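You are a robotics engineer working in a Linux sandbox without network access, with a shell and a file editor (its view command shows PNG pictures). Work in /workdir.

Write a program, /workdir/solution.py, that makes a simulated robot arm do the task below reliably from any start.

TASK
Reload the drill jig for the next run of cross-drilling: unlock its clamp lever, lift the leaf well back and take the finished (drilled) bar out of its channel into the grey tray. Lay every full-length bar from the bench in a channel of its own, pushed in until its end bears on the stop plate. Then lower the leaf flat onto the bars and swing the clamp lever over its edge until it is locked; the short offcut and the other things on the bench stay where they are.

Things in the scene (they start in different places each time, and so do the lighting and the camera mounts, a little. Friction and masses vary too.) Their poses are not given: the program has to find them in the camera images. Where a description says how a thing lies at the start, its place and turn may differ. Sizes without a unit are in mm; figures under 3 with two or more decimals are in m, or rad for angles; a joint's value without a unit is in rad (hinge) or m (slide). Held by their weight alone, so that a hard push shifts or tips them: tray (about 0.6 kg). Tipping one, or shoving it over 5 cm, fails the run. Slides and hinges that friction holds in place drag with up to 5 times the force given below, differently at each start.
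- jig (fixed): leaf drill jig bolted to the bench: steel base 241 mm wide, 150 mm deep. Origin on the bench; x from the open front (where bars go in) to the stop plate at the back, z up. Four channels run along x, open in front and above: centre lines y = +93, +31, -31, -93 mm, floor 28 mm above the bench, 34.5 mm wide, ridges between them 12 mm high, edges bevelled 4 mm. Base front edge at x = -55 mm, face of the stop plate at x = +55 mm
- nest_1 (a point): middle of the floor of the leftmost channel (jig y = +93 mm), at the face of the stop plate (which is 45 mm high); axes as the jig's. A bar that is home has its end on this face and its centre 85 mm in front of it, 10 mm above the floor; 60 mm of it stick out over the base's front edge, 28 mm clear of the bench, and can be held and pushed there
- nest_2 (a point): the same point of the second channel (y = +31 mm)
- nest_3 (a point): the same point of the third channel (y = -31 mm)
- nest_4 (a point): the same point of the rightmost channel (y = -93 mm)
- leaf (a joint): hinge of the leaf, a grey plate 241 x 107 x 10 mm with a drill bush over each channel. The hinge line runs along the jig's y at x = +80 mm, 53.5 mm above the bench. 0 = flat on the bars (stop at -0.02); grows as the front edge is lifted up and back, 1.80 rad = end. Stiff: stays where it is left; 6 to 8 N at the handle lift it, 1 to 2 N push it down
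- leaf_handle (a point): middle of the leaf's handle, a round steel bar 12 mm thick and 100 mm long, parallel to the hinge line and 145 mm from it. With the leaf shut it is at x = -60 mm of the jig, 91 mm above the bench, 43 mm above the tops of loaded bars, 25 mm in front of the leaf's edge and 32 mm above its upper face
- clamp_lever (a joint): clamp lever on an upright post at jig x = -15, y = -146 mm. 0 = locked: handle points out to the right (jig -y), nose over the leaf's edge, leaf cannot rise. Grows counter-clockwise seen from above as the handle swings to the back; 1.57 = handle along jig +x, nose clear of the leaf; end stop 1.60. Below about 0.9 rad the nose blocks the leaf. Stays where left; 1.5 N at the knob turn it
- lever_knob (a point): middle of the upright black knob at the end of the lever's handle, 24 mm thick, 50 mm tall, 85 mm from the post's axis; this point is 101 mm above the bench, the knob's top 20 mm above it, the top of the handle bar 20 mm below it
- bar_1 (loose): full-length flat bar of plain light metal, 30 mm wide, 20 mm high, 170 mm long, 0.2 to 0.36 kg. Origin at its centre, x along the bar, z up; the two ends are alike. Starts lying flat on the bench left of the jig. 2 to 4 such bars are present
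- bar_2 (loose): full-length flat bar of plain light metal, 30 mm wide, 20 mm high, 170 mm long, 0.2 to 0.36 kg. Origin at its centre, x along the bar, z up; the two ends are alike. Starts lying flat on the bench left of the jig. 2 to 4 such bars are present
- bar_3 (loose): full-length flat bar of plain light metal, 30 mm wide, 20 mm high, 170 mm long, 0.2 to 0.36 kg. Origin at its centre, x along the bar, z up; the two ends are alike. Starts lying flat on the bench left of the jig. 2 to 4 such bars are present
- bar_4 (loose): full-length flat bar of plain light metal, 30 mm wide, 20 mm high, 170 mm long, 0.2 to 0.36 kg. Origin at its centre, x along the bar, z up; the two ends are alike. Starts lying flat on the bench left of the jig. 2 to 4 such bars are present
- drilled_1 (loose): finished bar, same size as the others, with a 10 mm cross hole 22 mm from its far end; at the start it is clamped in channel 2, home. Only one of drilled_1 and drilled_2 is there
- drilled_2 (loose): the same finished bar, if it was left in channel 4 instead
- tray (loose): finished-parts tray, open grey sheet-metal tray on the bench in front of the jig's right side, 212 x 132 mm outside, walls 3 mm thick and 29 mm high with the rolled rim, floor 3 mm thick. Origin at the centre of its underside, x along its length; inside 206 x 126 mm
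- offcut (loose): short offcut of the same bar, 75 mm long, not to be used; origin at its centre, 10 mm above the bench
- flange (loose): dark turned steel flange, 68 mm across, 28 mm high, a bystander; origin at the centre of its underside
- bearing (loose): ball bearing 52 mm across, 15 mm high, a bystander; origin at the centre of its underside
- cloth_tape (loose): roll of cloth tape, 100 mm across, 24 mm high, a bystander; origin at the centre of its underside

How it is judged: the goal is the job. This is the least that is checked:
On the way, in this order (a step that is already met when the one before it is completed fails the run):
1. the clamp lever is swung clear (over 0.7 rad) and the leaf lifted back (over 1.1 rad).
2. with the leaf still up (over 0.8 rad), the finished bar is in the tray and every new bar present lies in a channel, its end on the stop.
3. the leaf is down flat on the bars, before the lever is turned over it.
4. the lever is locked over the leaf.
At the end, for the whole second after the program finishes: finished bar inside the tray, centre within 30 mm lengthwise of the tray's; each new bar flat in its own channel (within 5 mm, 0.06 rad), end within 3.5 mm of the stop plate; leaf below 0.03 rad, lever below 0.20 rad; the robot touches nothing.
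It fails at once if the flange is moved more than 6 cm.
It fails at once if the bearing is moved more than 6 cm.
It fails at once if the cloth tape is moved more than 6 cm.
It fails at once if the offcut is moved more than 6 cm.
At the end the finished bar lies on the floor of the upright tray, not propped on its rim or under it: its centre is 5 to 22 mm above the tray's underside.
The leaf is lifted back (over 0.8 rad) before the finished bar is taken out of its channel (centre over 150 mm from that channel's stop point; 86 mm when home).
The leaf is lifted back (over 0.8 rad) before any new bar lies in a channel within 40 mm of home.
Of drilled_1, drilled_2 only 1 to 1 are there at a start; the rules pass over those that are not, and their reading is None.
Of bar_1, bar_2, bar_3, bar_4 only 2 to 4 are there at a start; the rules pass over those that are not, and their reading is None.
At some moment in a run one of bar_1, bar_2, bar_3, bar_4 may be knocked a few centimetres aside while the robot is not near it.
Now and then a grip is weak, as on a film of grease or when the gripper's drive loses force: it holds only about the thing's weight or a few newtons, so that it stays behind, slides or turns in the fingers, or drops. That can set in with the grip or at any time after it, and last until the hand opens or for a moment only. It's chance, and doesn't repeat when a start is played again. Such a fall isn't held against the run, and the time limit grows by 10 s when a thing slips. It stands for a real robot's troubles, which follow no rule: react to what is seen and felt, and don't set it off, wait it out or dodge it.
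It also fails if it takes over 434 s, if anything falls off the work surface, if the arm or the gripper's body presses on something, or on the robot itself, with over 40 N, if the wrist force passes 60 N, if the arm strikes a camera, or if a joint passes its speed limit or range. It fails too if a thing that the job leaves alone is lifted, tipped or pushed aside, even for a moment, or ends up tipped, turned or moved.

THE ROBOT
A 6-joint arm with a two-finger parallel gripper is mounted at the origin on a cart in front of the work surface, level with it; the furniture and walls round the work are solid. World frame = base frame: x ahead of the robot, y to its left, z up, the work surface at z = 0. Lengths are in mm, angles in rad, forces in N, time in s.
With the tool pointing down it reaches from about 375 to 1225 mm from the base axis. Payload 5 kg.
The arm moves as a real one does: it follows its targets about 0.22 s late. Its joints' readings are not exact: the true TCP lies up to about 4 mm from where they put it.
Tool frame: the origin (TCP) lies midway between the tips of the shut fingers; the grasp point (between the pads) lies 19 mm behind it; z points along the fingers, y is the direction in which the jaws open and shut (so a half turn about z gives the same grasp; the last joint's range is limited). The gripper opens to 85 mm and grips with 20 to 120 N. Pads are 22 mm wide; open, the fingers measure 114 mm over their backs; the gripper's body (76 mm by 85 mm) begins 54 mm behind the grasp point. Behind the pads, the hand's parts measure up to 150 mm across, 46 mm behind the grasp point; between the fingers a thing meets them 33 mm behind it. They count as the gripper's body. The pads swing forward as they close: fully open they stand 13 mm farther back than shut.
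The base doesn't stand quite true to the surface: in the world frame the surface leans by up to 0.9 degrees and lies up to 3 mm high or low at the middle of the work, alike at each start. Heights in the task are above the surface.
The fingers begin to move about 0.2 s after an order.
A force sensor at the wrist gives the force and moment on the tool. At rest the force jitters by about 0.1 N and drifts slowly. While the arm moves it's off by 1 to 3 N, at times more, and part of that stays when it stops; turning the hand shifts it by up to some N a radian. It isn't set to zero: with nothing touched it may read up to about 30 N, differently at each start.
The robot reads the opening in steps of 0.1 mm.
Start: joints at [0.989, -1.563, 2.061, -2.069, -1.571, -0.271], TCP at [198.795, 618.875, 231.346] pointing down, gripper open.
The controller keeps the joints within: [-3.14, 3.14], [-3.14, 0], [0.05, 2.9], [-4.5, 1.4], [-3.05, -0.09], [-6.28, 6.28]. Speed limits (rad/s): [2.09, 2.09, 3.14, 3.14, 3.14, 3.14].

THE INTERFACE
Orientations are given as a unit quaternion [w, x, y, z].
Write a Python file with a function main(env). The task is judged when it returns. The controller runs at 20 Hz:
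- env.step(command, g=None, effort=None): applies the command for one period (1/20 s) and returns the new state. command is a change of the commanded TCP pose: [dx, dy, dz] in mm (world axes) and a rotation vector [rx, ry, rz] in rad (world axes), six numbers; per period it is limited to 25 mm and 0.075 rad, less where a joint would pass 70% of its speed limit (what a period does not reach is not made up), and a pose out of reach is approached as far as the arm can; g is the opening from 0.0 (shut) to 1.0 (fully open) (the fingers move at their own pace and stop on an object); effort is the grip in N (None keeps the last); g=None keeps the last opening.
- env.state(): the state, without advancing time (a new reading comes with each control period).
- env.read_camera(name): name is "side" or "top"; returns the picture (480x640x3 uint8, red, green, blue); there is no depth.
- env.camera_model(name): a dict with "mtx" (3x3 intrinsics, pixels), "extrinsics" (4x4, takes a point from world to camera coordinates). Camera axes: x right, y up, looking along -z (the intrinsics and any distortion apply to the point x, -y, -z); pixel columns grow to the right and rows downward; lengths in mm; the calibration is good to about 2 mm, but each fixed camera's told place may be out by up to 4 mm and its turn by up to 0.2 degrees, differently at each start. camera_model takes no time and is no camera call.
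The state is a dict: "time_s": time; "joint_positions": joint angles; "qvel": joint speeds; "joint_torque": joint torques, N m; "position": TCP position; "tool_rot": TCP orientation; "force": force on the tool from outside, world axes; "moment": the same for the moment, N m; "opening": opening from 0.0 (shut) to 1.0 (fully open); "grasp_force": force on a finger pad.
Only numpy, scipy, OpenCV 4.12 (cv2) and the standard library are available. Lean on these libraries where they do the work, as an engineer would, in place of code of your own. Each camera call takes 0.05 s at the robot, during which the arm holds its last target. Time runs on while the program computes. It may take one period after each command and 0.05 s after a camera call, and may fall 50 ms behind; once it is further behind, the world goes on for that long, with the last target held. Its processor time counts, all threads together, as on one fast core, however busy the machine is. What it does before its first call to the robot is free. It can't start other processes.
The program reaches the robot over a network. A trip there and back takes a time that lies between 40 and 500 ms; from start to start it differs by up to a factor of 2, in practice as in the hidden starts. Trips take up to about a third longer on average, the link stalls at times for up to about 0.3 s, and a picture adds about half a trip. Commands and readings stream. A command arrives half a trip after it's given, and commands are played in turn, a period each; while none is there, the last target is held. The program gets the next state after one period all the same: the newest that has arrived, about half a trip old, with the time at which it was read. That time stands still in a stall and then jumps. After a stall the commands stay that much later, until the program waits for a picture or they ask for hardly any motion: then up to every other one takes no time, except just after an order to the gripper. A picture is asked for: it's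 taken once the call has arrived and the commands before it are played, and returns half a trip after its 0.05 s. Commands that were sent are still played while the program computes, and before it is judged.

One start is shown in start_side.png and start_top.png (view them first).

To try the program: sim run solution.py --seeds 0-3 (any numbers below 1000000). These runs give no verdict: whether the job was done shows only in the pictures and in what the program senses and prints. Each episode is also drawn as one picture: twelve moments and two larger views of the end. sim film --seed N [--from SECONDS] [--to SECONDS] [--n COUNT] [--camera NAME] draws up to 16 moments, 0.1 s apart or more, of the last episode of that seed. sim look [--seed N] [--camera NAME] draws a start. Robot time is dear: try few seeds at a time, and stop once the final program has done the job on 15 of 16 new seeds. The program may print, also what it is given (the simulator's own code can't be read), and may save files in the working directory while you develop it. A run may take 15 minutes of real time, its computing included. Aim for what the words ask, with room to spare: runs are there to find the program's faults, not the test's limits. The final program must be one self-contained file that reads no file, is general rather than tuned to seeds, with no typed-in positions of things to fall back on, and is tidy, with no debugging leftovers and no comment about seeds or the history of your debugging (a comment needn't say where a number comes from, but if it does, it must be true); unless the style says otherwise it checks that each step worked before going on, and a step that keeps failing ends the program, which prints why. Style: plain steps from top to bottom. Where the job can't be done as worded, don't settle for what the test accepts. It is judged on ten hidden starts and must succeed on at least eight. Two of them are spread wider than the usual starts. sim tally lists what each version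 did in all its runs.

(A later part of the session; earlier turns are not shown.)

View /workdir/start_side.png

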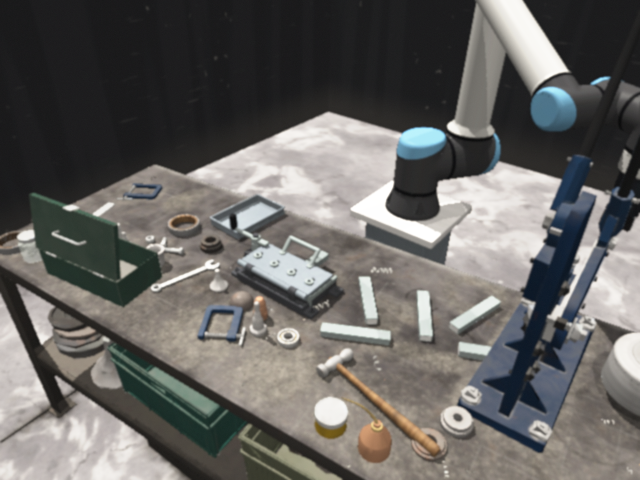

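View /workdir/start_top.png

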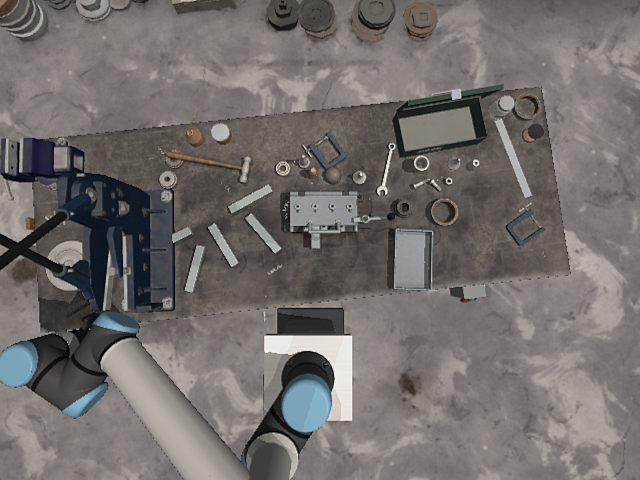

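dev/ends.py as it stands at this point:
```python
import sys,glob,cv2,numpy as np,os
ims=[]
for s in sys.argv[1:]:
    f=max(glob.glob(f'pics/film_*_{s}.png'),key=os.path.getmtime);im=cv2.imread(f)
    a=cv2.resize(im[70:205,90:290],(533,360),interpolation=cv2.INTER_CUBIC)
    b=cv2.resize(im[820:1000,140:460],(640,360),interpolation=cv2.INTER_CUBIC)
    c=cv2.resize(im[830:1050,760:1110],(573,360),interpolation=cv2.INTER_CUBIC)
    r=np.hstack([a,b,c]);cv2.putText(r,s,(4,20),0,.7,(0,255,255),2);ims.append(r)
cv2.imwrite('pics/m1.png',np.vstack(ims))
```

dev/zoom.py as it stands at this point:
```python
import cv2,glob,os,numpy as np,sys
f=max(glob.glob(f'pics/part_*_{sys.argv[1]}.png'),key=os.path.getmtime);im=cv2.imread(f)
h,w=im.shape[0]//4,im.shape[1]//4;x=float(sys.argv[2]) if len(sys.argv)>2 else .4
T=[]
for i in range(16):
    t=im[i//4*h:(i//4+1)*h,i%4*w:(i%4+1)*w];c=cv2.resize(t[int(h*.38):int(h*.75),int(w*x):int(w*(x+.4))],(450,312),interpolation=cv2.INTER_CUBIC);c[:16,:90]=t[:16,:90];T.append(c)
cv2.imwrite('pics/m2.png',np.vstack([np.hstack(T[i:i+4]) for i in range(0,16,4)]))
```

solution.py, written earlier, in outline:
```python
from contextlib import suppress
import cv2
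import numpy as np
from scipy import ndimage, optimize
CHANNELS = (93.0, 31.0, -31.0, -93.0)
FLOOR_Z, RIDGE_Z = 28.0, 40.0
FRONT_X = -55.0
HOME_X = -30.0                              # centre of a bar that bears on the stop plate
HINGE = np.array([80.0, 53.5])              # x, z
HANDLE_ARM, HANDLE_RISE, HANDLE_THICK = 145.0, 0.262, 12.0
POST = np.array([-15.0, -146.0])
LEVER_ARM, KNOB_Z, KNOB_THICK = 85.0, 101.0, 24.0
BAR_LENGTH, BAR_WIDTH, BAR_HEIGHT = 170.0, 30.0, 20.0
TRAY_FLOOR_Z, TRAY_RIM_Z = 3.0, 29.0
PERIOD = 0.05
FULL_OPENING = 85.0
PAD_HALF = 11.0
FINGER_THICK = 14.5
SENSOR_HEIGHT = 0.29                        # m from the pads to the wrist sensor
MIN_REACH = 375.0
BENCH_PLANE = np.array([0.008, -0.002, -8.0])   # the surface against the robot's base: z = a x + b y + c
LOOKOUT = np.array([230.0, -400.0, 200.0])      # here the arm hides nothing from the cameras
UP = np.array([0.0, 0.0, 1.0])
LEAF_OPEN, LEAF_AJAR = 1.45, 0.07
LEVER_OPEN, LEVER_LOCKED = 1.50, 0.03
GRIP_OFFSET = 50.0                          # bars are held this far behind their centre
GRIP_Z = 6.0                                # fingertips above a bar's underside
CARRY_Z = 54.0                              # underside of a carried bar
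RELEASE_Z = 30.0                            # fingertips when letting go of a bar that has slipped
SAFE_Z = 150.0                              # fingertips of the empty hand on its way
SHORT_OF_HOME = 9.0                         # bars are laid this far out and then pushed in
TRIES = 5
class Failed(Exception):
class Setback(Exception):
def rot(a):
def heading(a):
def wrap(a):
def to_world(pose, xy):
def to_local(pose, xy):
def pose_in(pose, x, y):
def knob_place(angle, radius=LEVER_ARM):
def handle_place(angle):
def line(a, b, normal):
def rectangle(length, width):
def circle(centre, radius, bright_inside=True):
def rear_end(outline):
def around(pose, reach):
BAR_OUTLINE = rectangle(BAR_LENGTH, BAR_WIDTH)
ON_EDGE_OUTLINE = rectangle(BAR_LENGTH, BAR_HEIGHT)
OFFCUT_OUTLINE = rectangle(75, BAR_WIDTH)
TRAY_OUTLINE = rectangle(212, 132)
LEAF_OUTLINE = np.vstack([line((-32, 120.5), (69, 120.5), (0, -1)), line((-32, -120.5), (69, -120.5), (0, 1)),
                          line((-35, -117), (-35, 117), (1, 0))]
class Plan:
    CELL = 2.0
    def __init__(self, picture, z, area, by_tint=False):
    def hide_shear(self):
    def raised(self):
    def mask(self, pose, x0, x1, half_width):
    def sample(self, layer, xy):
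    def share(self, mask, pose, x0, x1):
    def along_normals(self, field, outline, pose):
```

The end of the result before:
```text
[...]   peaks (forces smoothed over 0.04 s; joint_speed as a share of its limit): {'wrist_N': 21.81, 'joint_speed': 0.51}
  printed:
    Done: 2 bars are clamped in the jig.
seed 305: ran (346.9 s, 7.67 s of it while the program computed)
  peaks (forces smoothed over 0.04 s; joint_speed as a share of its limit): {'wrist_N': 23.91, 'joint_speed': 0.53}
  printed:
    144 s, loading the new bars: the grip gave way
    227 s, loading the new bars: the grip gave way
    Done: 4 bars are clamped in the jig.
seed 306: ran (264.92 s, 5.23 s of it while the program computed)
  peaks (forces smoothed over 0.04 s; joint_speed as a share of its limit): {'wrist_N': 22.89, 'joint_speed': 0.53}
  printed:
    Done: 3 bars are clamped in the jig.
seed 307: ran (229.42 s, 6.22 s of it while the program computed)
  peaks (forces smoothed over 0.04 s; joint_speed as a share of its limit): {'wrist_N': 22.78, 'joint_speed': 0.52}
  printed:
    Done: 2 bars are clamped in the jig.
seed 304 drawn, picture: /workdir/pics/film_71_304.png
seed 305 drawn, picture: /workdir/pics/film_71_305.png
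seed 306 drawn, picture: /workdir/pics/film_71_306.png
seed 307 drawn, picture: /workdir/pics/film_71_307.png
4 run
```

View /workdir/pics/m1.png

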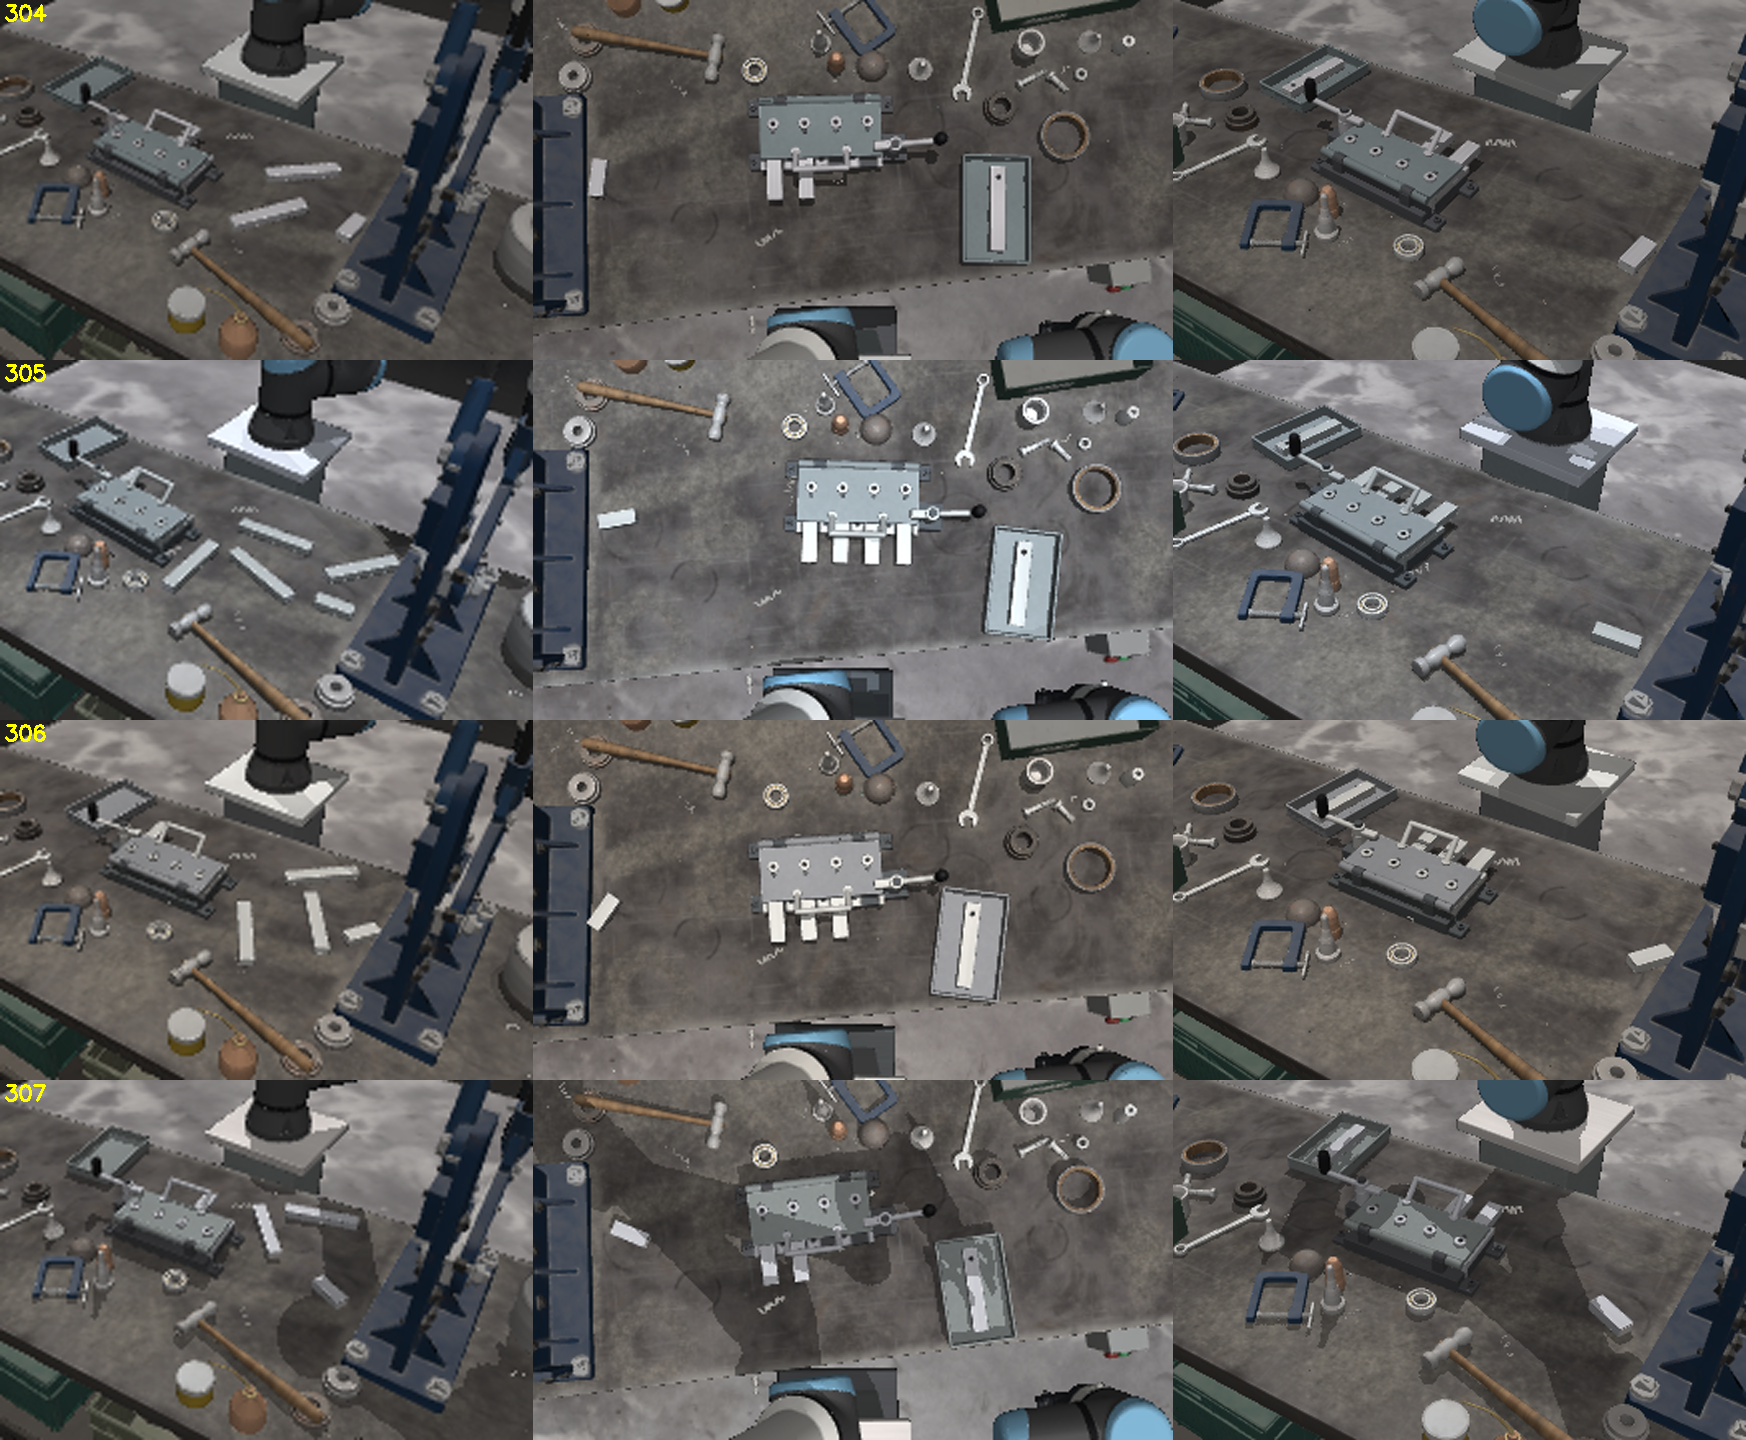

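```bash
cd /workdir && sim run solution.py --seeds 308-311; python3 dev/ends.py 308 309 310 311
```

View /workdir/pics/m1.png

```text
seed 308: ran (262.22 s, 6.62 s of it while the program computed)
  peaks (forces smoothed over 0.04 s; joint_speed as a share of its limit): {'wrist_N': 23.95, 'joint_speed': 0.53}
  printed:
    113 s, loading the new bars: the grip gave way
    129 s, loading the new bars: the grip gave way
    Done: 2 bars are clamped in the jig.
seed 309: ran (271.6 s, 5.85 s of it while the program computed)
  peaks (forces smoothed over 0.04 s; joint_speed as a share of its limit): {'wrist_N': 23.49, 'joint_speed': 0.53}
  printed:
    Done: 3 bars are clamped in the jig.
seed 310: ran (332.34 s, 5.76 s of it while the program computed)
  peaks (forces smoothed over 0.04 s; joint_speed as a share of its limit): {'wrist_N': 22.06, 'joint_speed': 0.53}
  printed:
    82 s, unloading the finished bar: the grip gave way
    Done: 4 bars are clamped in the jig.
seed 311: ran (302.83 s, 4.8 s of it while the program computed)
  peaks (forces smoothed over 0.04 s; joint_speed as a share of its limit): {'wrist_N': 22.77, 'joint_speed': 0.59}
  printed:
    Done: 4 bars are clamped in the jig.
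seed 308 drawn, picture: /workdir/pics/film_75_308.png
seed 309 drawn, picture: /workdir/pics/film_75_309.png
seed 310 drawn, picture: /workdir/pics/film_75_310.png
seed 311 drawn, picture: /workdir/pics/film_75_311.png
4 run
```

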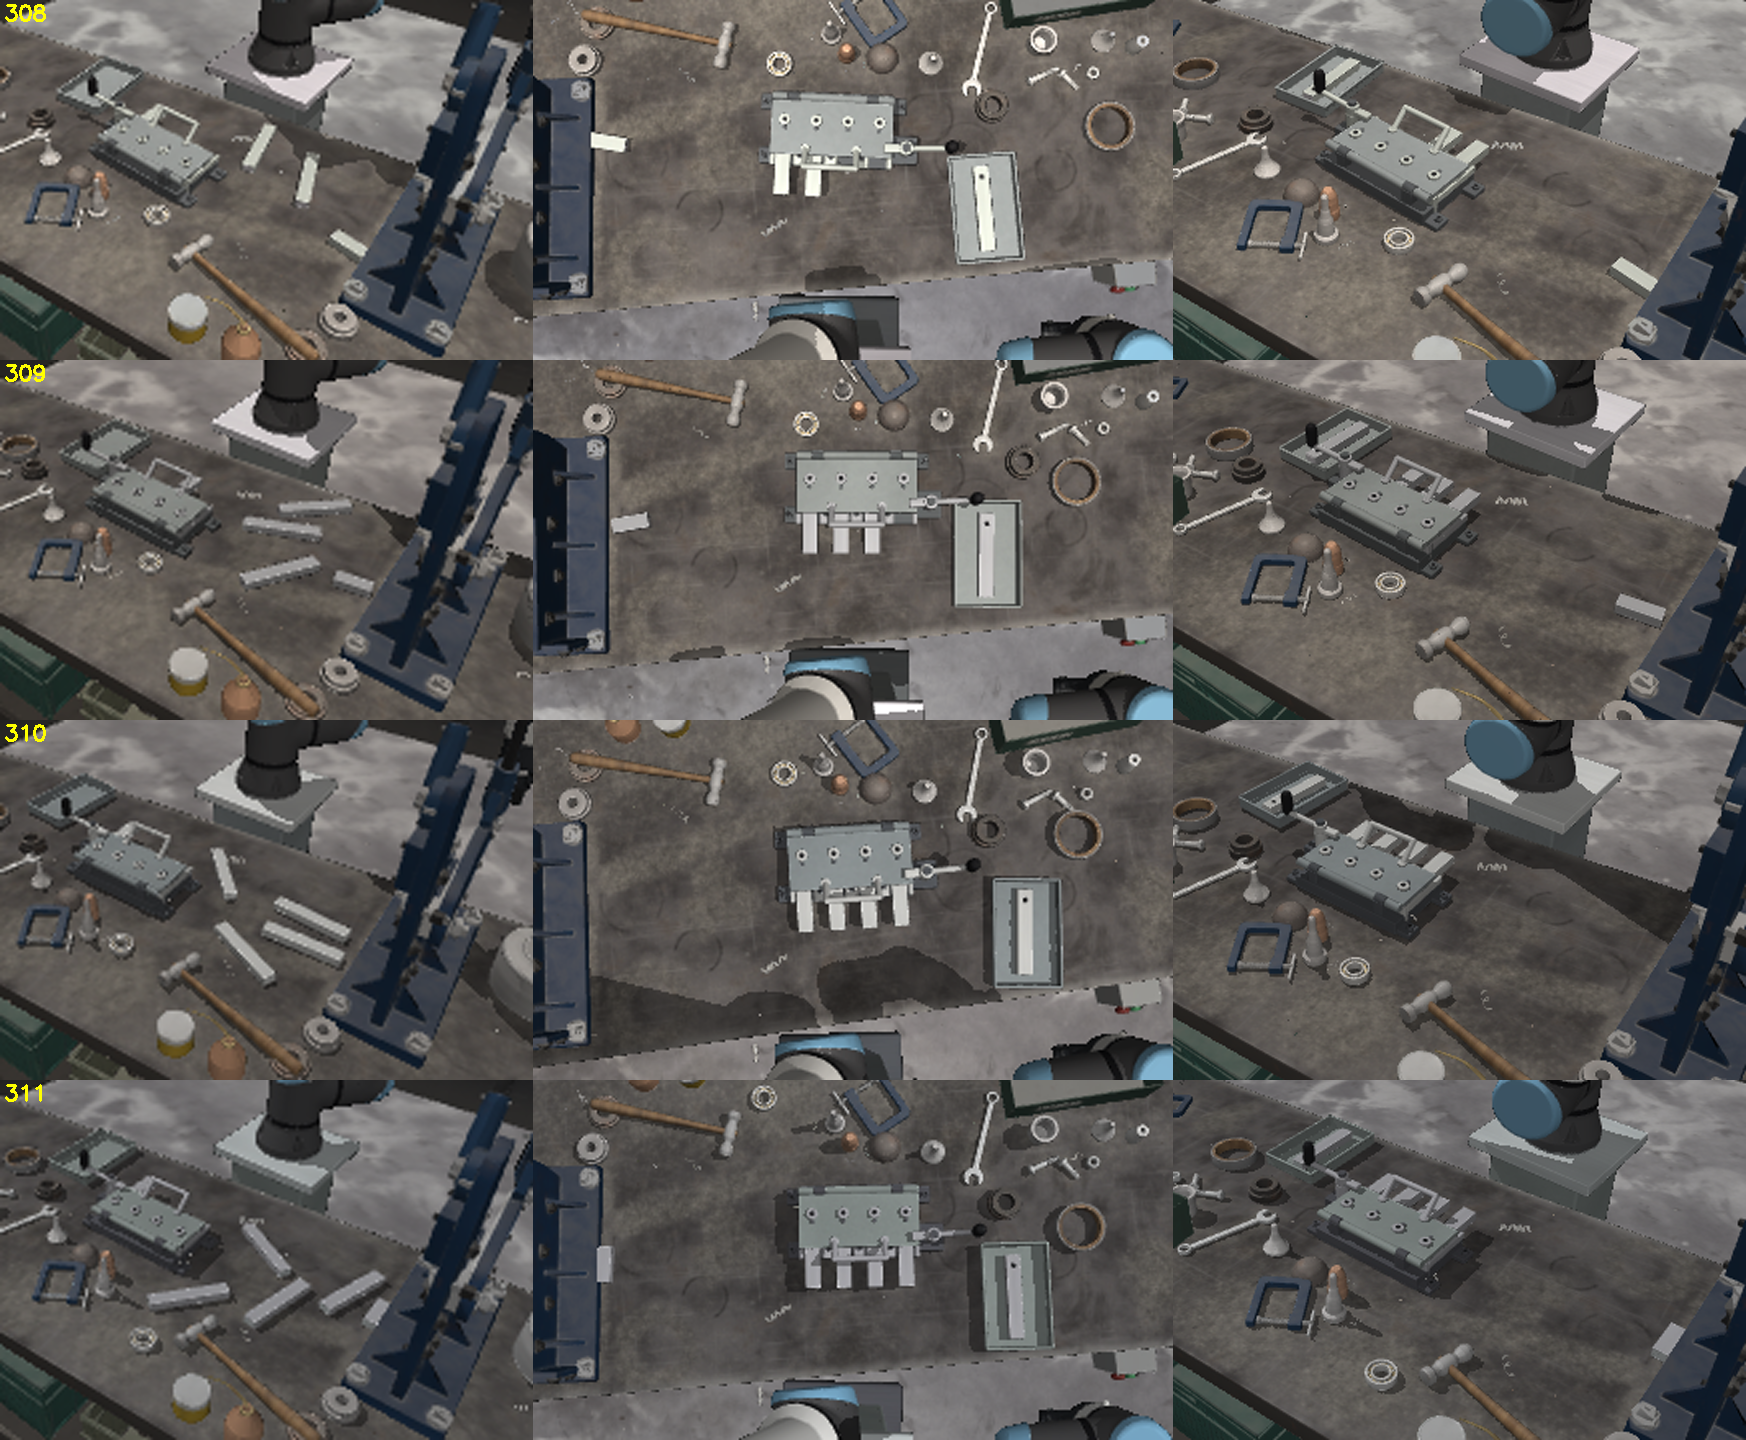

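```bash
cd /workdir && sim run solution.py --seeds 312-315; python3 dev/ends.py 312 313 314 315; md5sum solution.py; sim tally
```

View /workdir/pics/m1.png

```text
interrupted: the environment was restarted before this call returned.
```

```text
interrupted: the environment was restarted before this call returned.
```

Call bash:
```json
{"restart": true}
```

```bash
cd /workdir && md5sum solution.py; grep -c "DBG\|seed" solution.py; python3 -c "import solution; print('imports')"; ls -t pics/film_*_31[2-5].png 2>&1; pgrep -af "sim run"; timeout 60 sim tally
```

```text
b7e4b6ed4f729d1dcbd88368f167ea36  solution.py
0
imports
ls: cannot access 'pics/film_*_31[2-5].png': No such file or directory
versions 1-4: 20 runs
version 5, dev/logged.py: 2 runs, on seeds 0-1; peak wrist force 61 N, highest fall 0 mm, largest shift of a thing to be left alone 0 mm
version 6, dev/logged.py: 2 runs, on seeds 0-1; peak wrist force 60 N, highest fall 0 mm, largest shift of a thing to be left alone 0 mm
version 7, dev/logged.py: 2 runs, on seeds 0-1; peak wrist force 26 N, highest fall 1 mm, largest shift of a thing to be left alone 0 mm
version 8, dev/logged.py: 4 runs, on seeds 0-3; peak wrist force 62 N, highest fall 18 mm, largest shift of a thing to be left alone 0 mm
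version 9, dev/logged.py: 4 runs, on seeds 4-7; peak wrist force 25 N, highest fall 0 mm, largest shift of a thing to be left alone 0 mm
version 10, dev/logged.py: 4 runs, on seeds 12-15; peak wrist force 61 N, highest fall 33 mm, largest shift of a thing to be left alone 0 mm
version 11, dev/logged.py: 4 runs, on seeds 16-19; peak wrist force 57 N, highest fall 39 mm, largest shift of a thing to be left alone 0 mm
version 12, dev/logged.py: 2 runs, on seeds 20-21; peak wrist force 21 N, highest fall 11 mm, largest shift of a thing to be left alone 0 mm
version 13, dev/logged.py: 4 runs, on seeds 22-25; peak wrist force 61 N, highest fall 40 mm, largest shift of a thing to be left alone 0 mm
version 14, solution.py: 12 runs, on seeds 200-211; peak wrist force 61 N, highest fall 7 mm, largest shift of a thing to be left alone 6 mm
version 15, dev/logged.py: 3 runs, on seeds 208-210; peak wrist force 26 N, highest fall 8 mm, largest shift of a thing to be left alone 0 mm
version 16, solution.py as it stands: 16 runs, on seeds 300-315; peak wrist force 25 N, highest fall 11 mm, largest shift of a thing to be left alone 2 mm
```

```bash
cd /workdir && grep -l "seed 31[2-5]" /tmp/bash_jobs.*/*/stdout 2>/dev/null | while read f; do echo $f; cat $f; done; for s in 312 313 314 315; do timeout 40 sim film --seed $s --n 4 --camera top; done; timeout 20 sim tally --help 2>&1 | head
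```

```text
picture: /workdir/pics/part_6_312.png
picture: /workdir/pics/part_7_313.png
picture: /workdir/pics/part_8_314.png
picture: /workdir/pics/part_9_315.png
usage: sim tally [-h] [program]

positional arguments:
  program

options:
  -h, --help  show this help message and exit
```

```bash
cd /workdir && python3 - <<'E'
import cv2,numpy as np
I=[cv2.imread(f'pics/part_{6+i}_{312+i}.png') for i in range(4)];print([i.shape for i in I])
cv2.imwrite('pics/m1.png',np.vstack(I))
E
timeout 30 sim tally solution.py | tail -20
```

View /workdir/pics/m1.png

```text
[(900, 1200, 3), (900, 1200, 3), (900, 1200, 3), (900, 1200, 3)]
versions 1-4: 20 runs
version 5, dev/logged.py: 2 runs, on seeds 0-1; peak wrist force 61 N, highest fall 0 mm, largest shift of a thing to be left alone 0 mm
version 6, dev/logged.py: 2 runs, on seeds 0-1; peak wrist force 60 N, highest fall 0 mm, largest shift of a thing to be left alone 0 mm
version 7, dev/logged.py: 2 runs, on seeds 0-1; peak wrist force 26 N, highest fall 1 mm, largest shift of a thing to be left alone 0 mm
version 8, dev/logged.py: 4 runs, on seeds 0-3; peak wrist force 62 N, highest fall 18 mm, largest shift of a thing to be left alone 0 mm
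version 9, dev/logged.py: 4 runs, on seeds 4-7; peak wrist force 25 N, highest fall 0 mm, largest shift of a thing to be left alone 0 mm
version 10, dev/logged.py: 4 runs, on seeds 12-15; peak wrist force 61 N, highest fall 33 mm, largest shift of a thing to be left alone 0 mm
version 11, dev/logged.py: 4 runs, on seeds 16-19; peak wrist force 57 N, highest fall 39 mm, largest shift of a thing to be left alone 0 mm
version 12, dev/logged.py: 2 runs, on seeds 20-21; peak wrist force 21 N, highest fall 11 mm, largest shift of a thing to be left alone 0 mm
version 13, dev/logged.py: 4 runs, on seeds 22-25; peak wrist force 61 N, highest fall 40 mm, largest shift of a thing to be left alone 0 mm
version 14, solution.py: 12 runs, on seeds 200-211; peak wrist force 61 N, highest fall 7 mm, largest shift of a thing to be left alone 6 mm
version 15, dev/logged.py: 3 runs, on seeds 208-210; peak wrist force 26 N, highest fall 8 mm, largest shift of a thing to be left alone 0 mm
version 16, solution.py as it stands: 16 runs, on seeds 300-315; peak wrist force 25 N, highest fall 11 mm, largest shift of a thing to be left alone 2 mm
```

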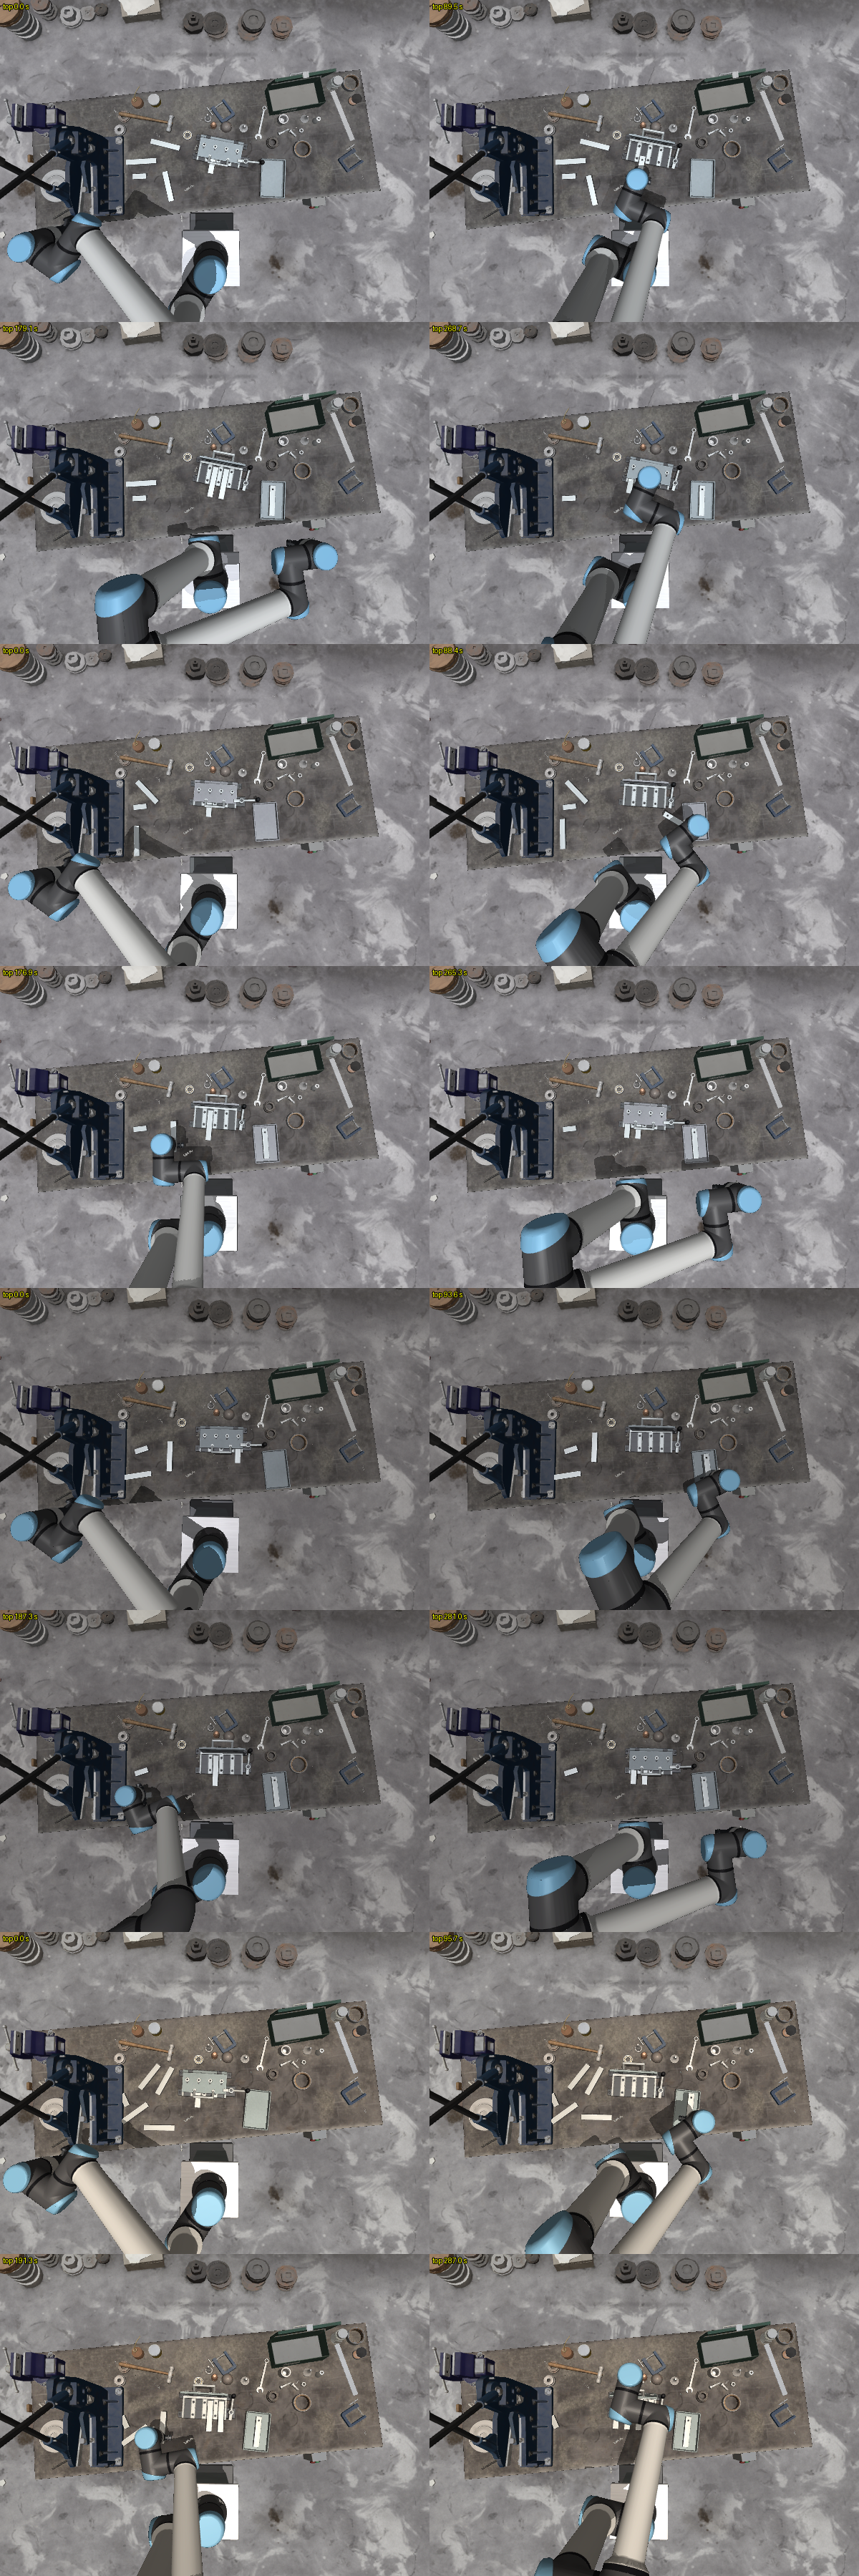

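```bash
cd /workdir && timeout 40 sim film --seed 312 --from 250 --to 268.7 --n 16 --camera side && python3 dev/zoom.py 312 0.28 && cp pics/m2.png pics/m3.png; timeout 40 sim film --seed 315 --from 268 --to 287 --n 16 --camera side && python3 dev/zoom.py 315 0.28; nohup timeout 560 sim run solution.py --seeds 312,315 > /tmp/re.txt 2>&1 & sleep 4; cat /tmp/re.txt
```

View /workdir/pics/m3.png

View /workdir/pics/m2.png

```text
picture: /workdir/pics/part_10_312.png
picture: /workdir/pics/part_11_315.png
```

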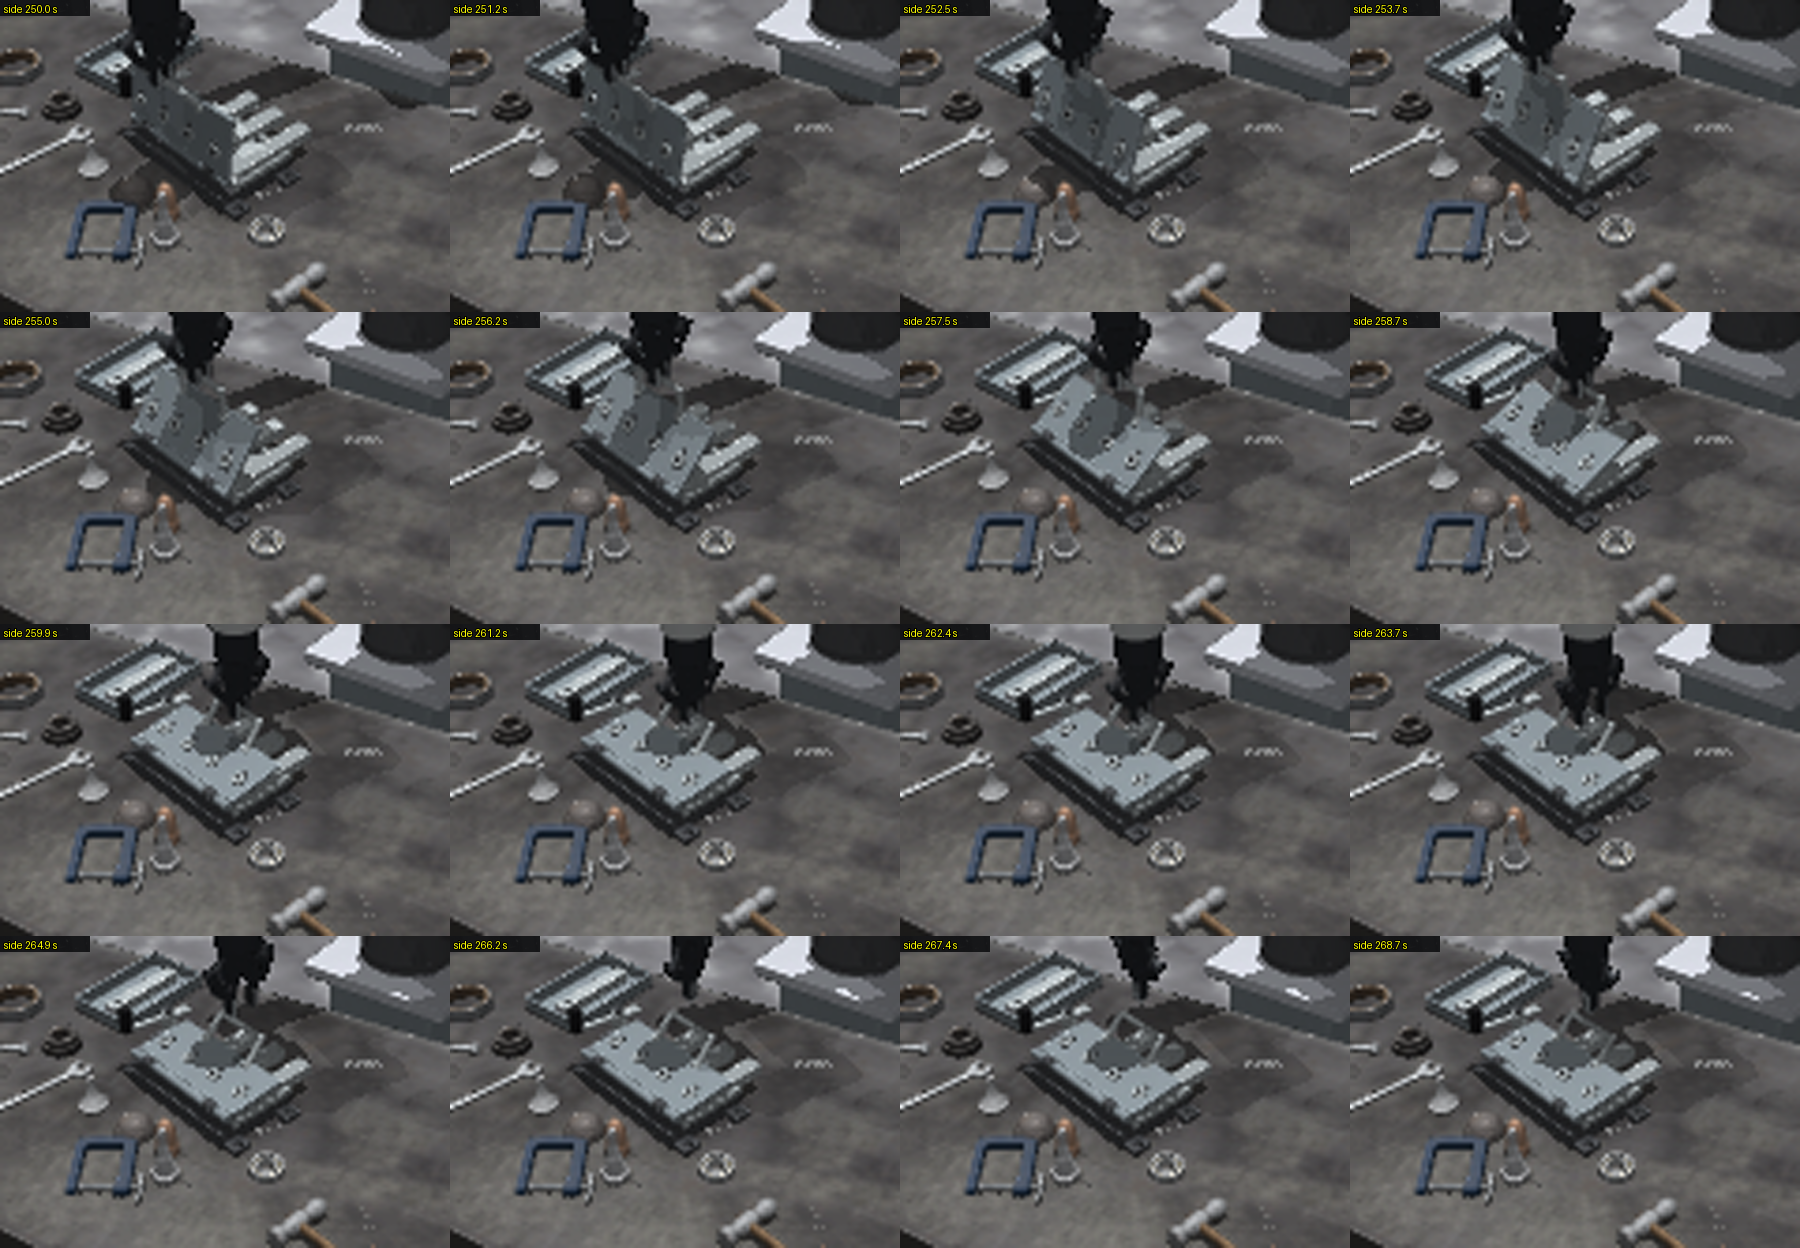

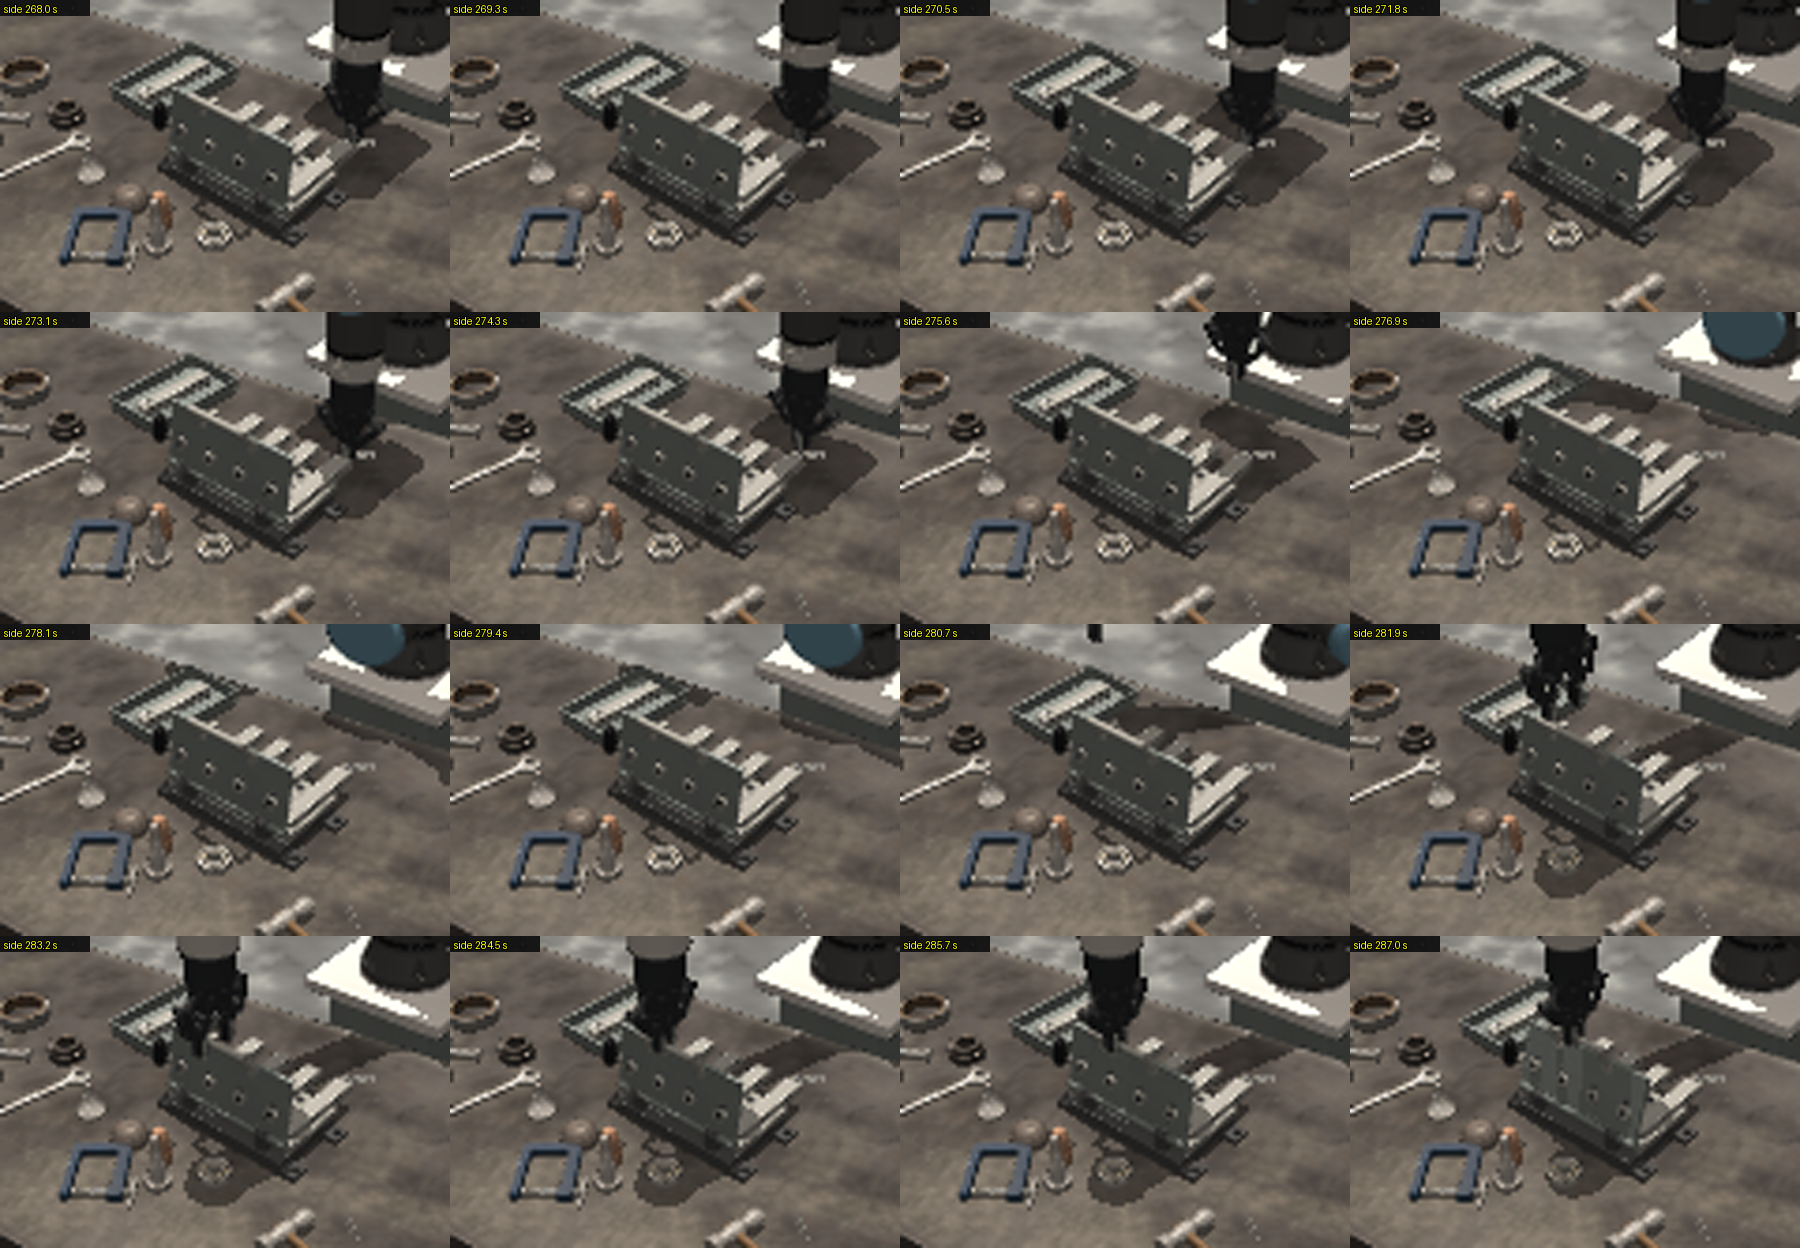

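```bash
cd /workdir && for i in $(seq 96); do grep -q "run$" /tmp/re.txt && break; pgrep -f "seeds 312,315" >/dev/null || break; sleep 5; done; cat /tmp/re.txt; md5sum solution.py; timeout 20 sim tally | tail -1; python3 dev/ends.py 312 315
```

```text
b7e4b6ed4f729d1dcbd88368f167ea36  solution.py
version 16, solution.py as it stands: 16 runs, on seeds 300-315; peak wrist force 25 N, highest fall 11 mm, largest shift of a thing to be left alone 2 mm
Traceback (most recent call last):
  File "/workdir/dev/ends.py", line 4, in <module>
    f=max(glob.glob(f'pics/film_*_{s}.png'),key=os.path.getmtime);im=cv2.imread(f)
ValueError: max() iterable argument is empty
```

```bash
cd /workdir && for i in $(seq 13); do grep -q "run$" /tmp/re.txt && break; sleep 5; done; cat /tmp/re.txt; pkill -f "sim run solution.py" ; timeout 15 sim tally | tail -1
```

```text
version 16, solution.py as it stands: 18 runs, on seeds 300-315; peak wrist force 26 N, highest fall 11 mm, largest shift of a thing to be left alone 2 mm
```

```bash
cd /workdir && for s in 312 315; do timeout 25 sim film --seed $s --n 2 --camera top; done; python3 - <<'E'
import cv2,glob,os,numpy as np
I=[cv2.imread(max(glob.glob(f'pics/part_*_{s}.png'),key=os.path.getmtime)) for s in (312,315)]
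cv2.imwrite('pics/m1.png',np.vstack(I))
E
```

View /workdir/pics/m1.png

```text
picture: /workdir/pics/part_12_312.png
picture: /workdir/pics/part_13_315.png
```

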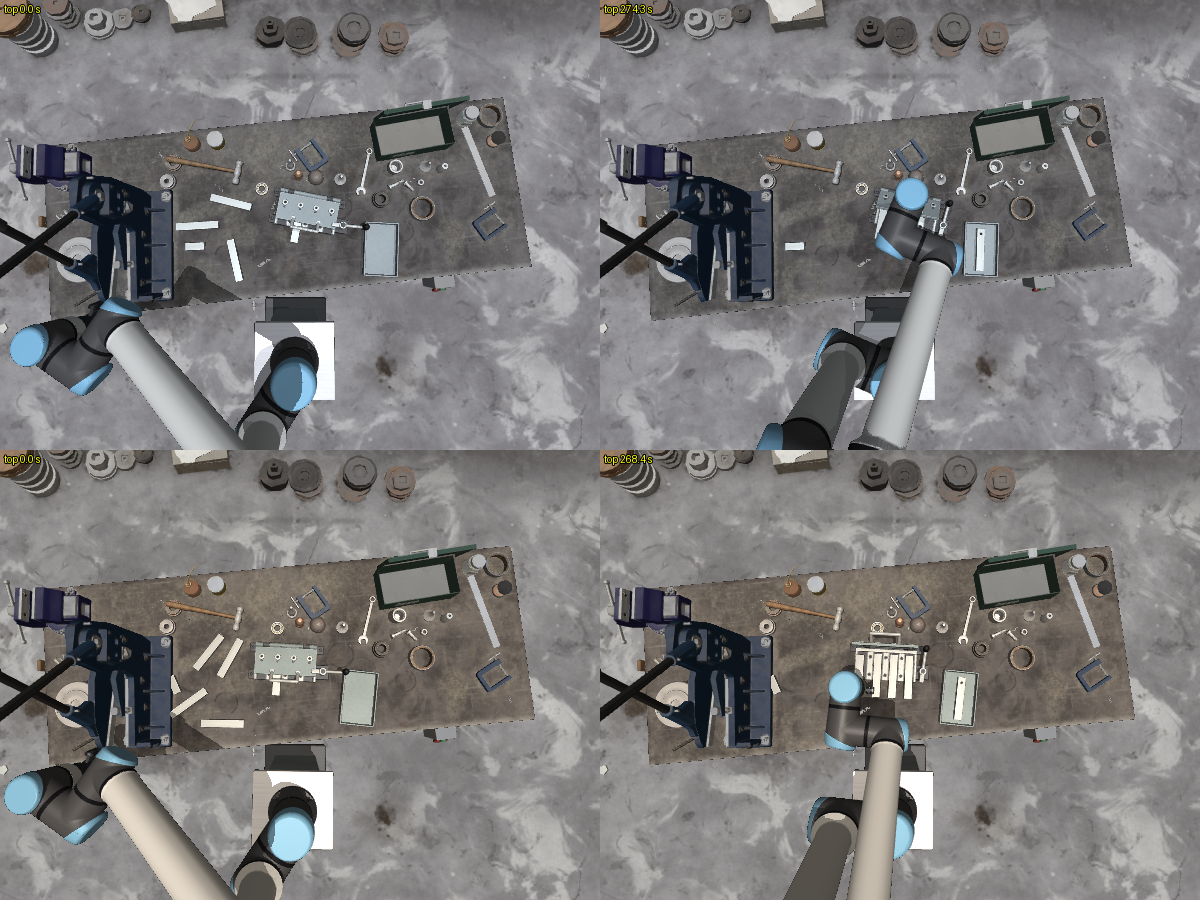

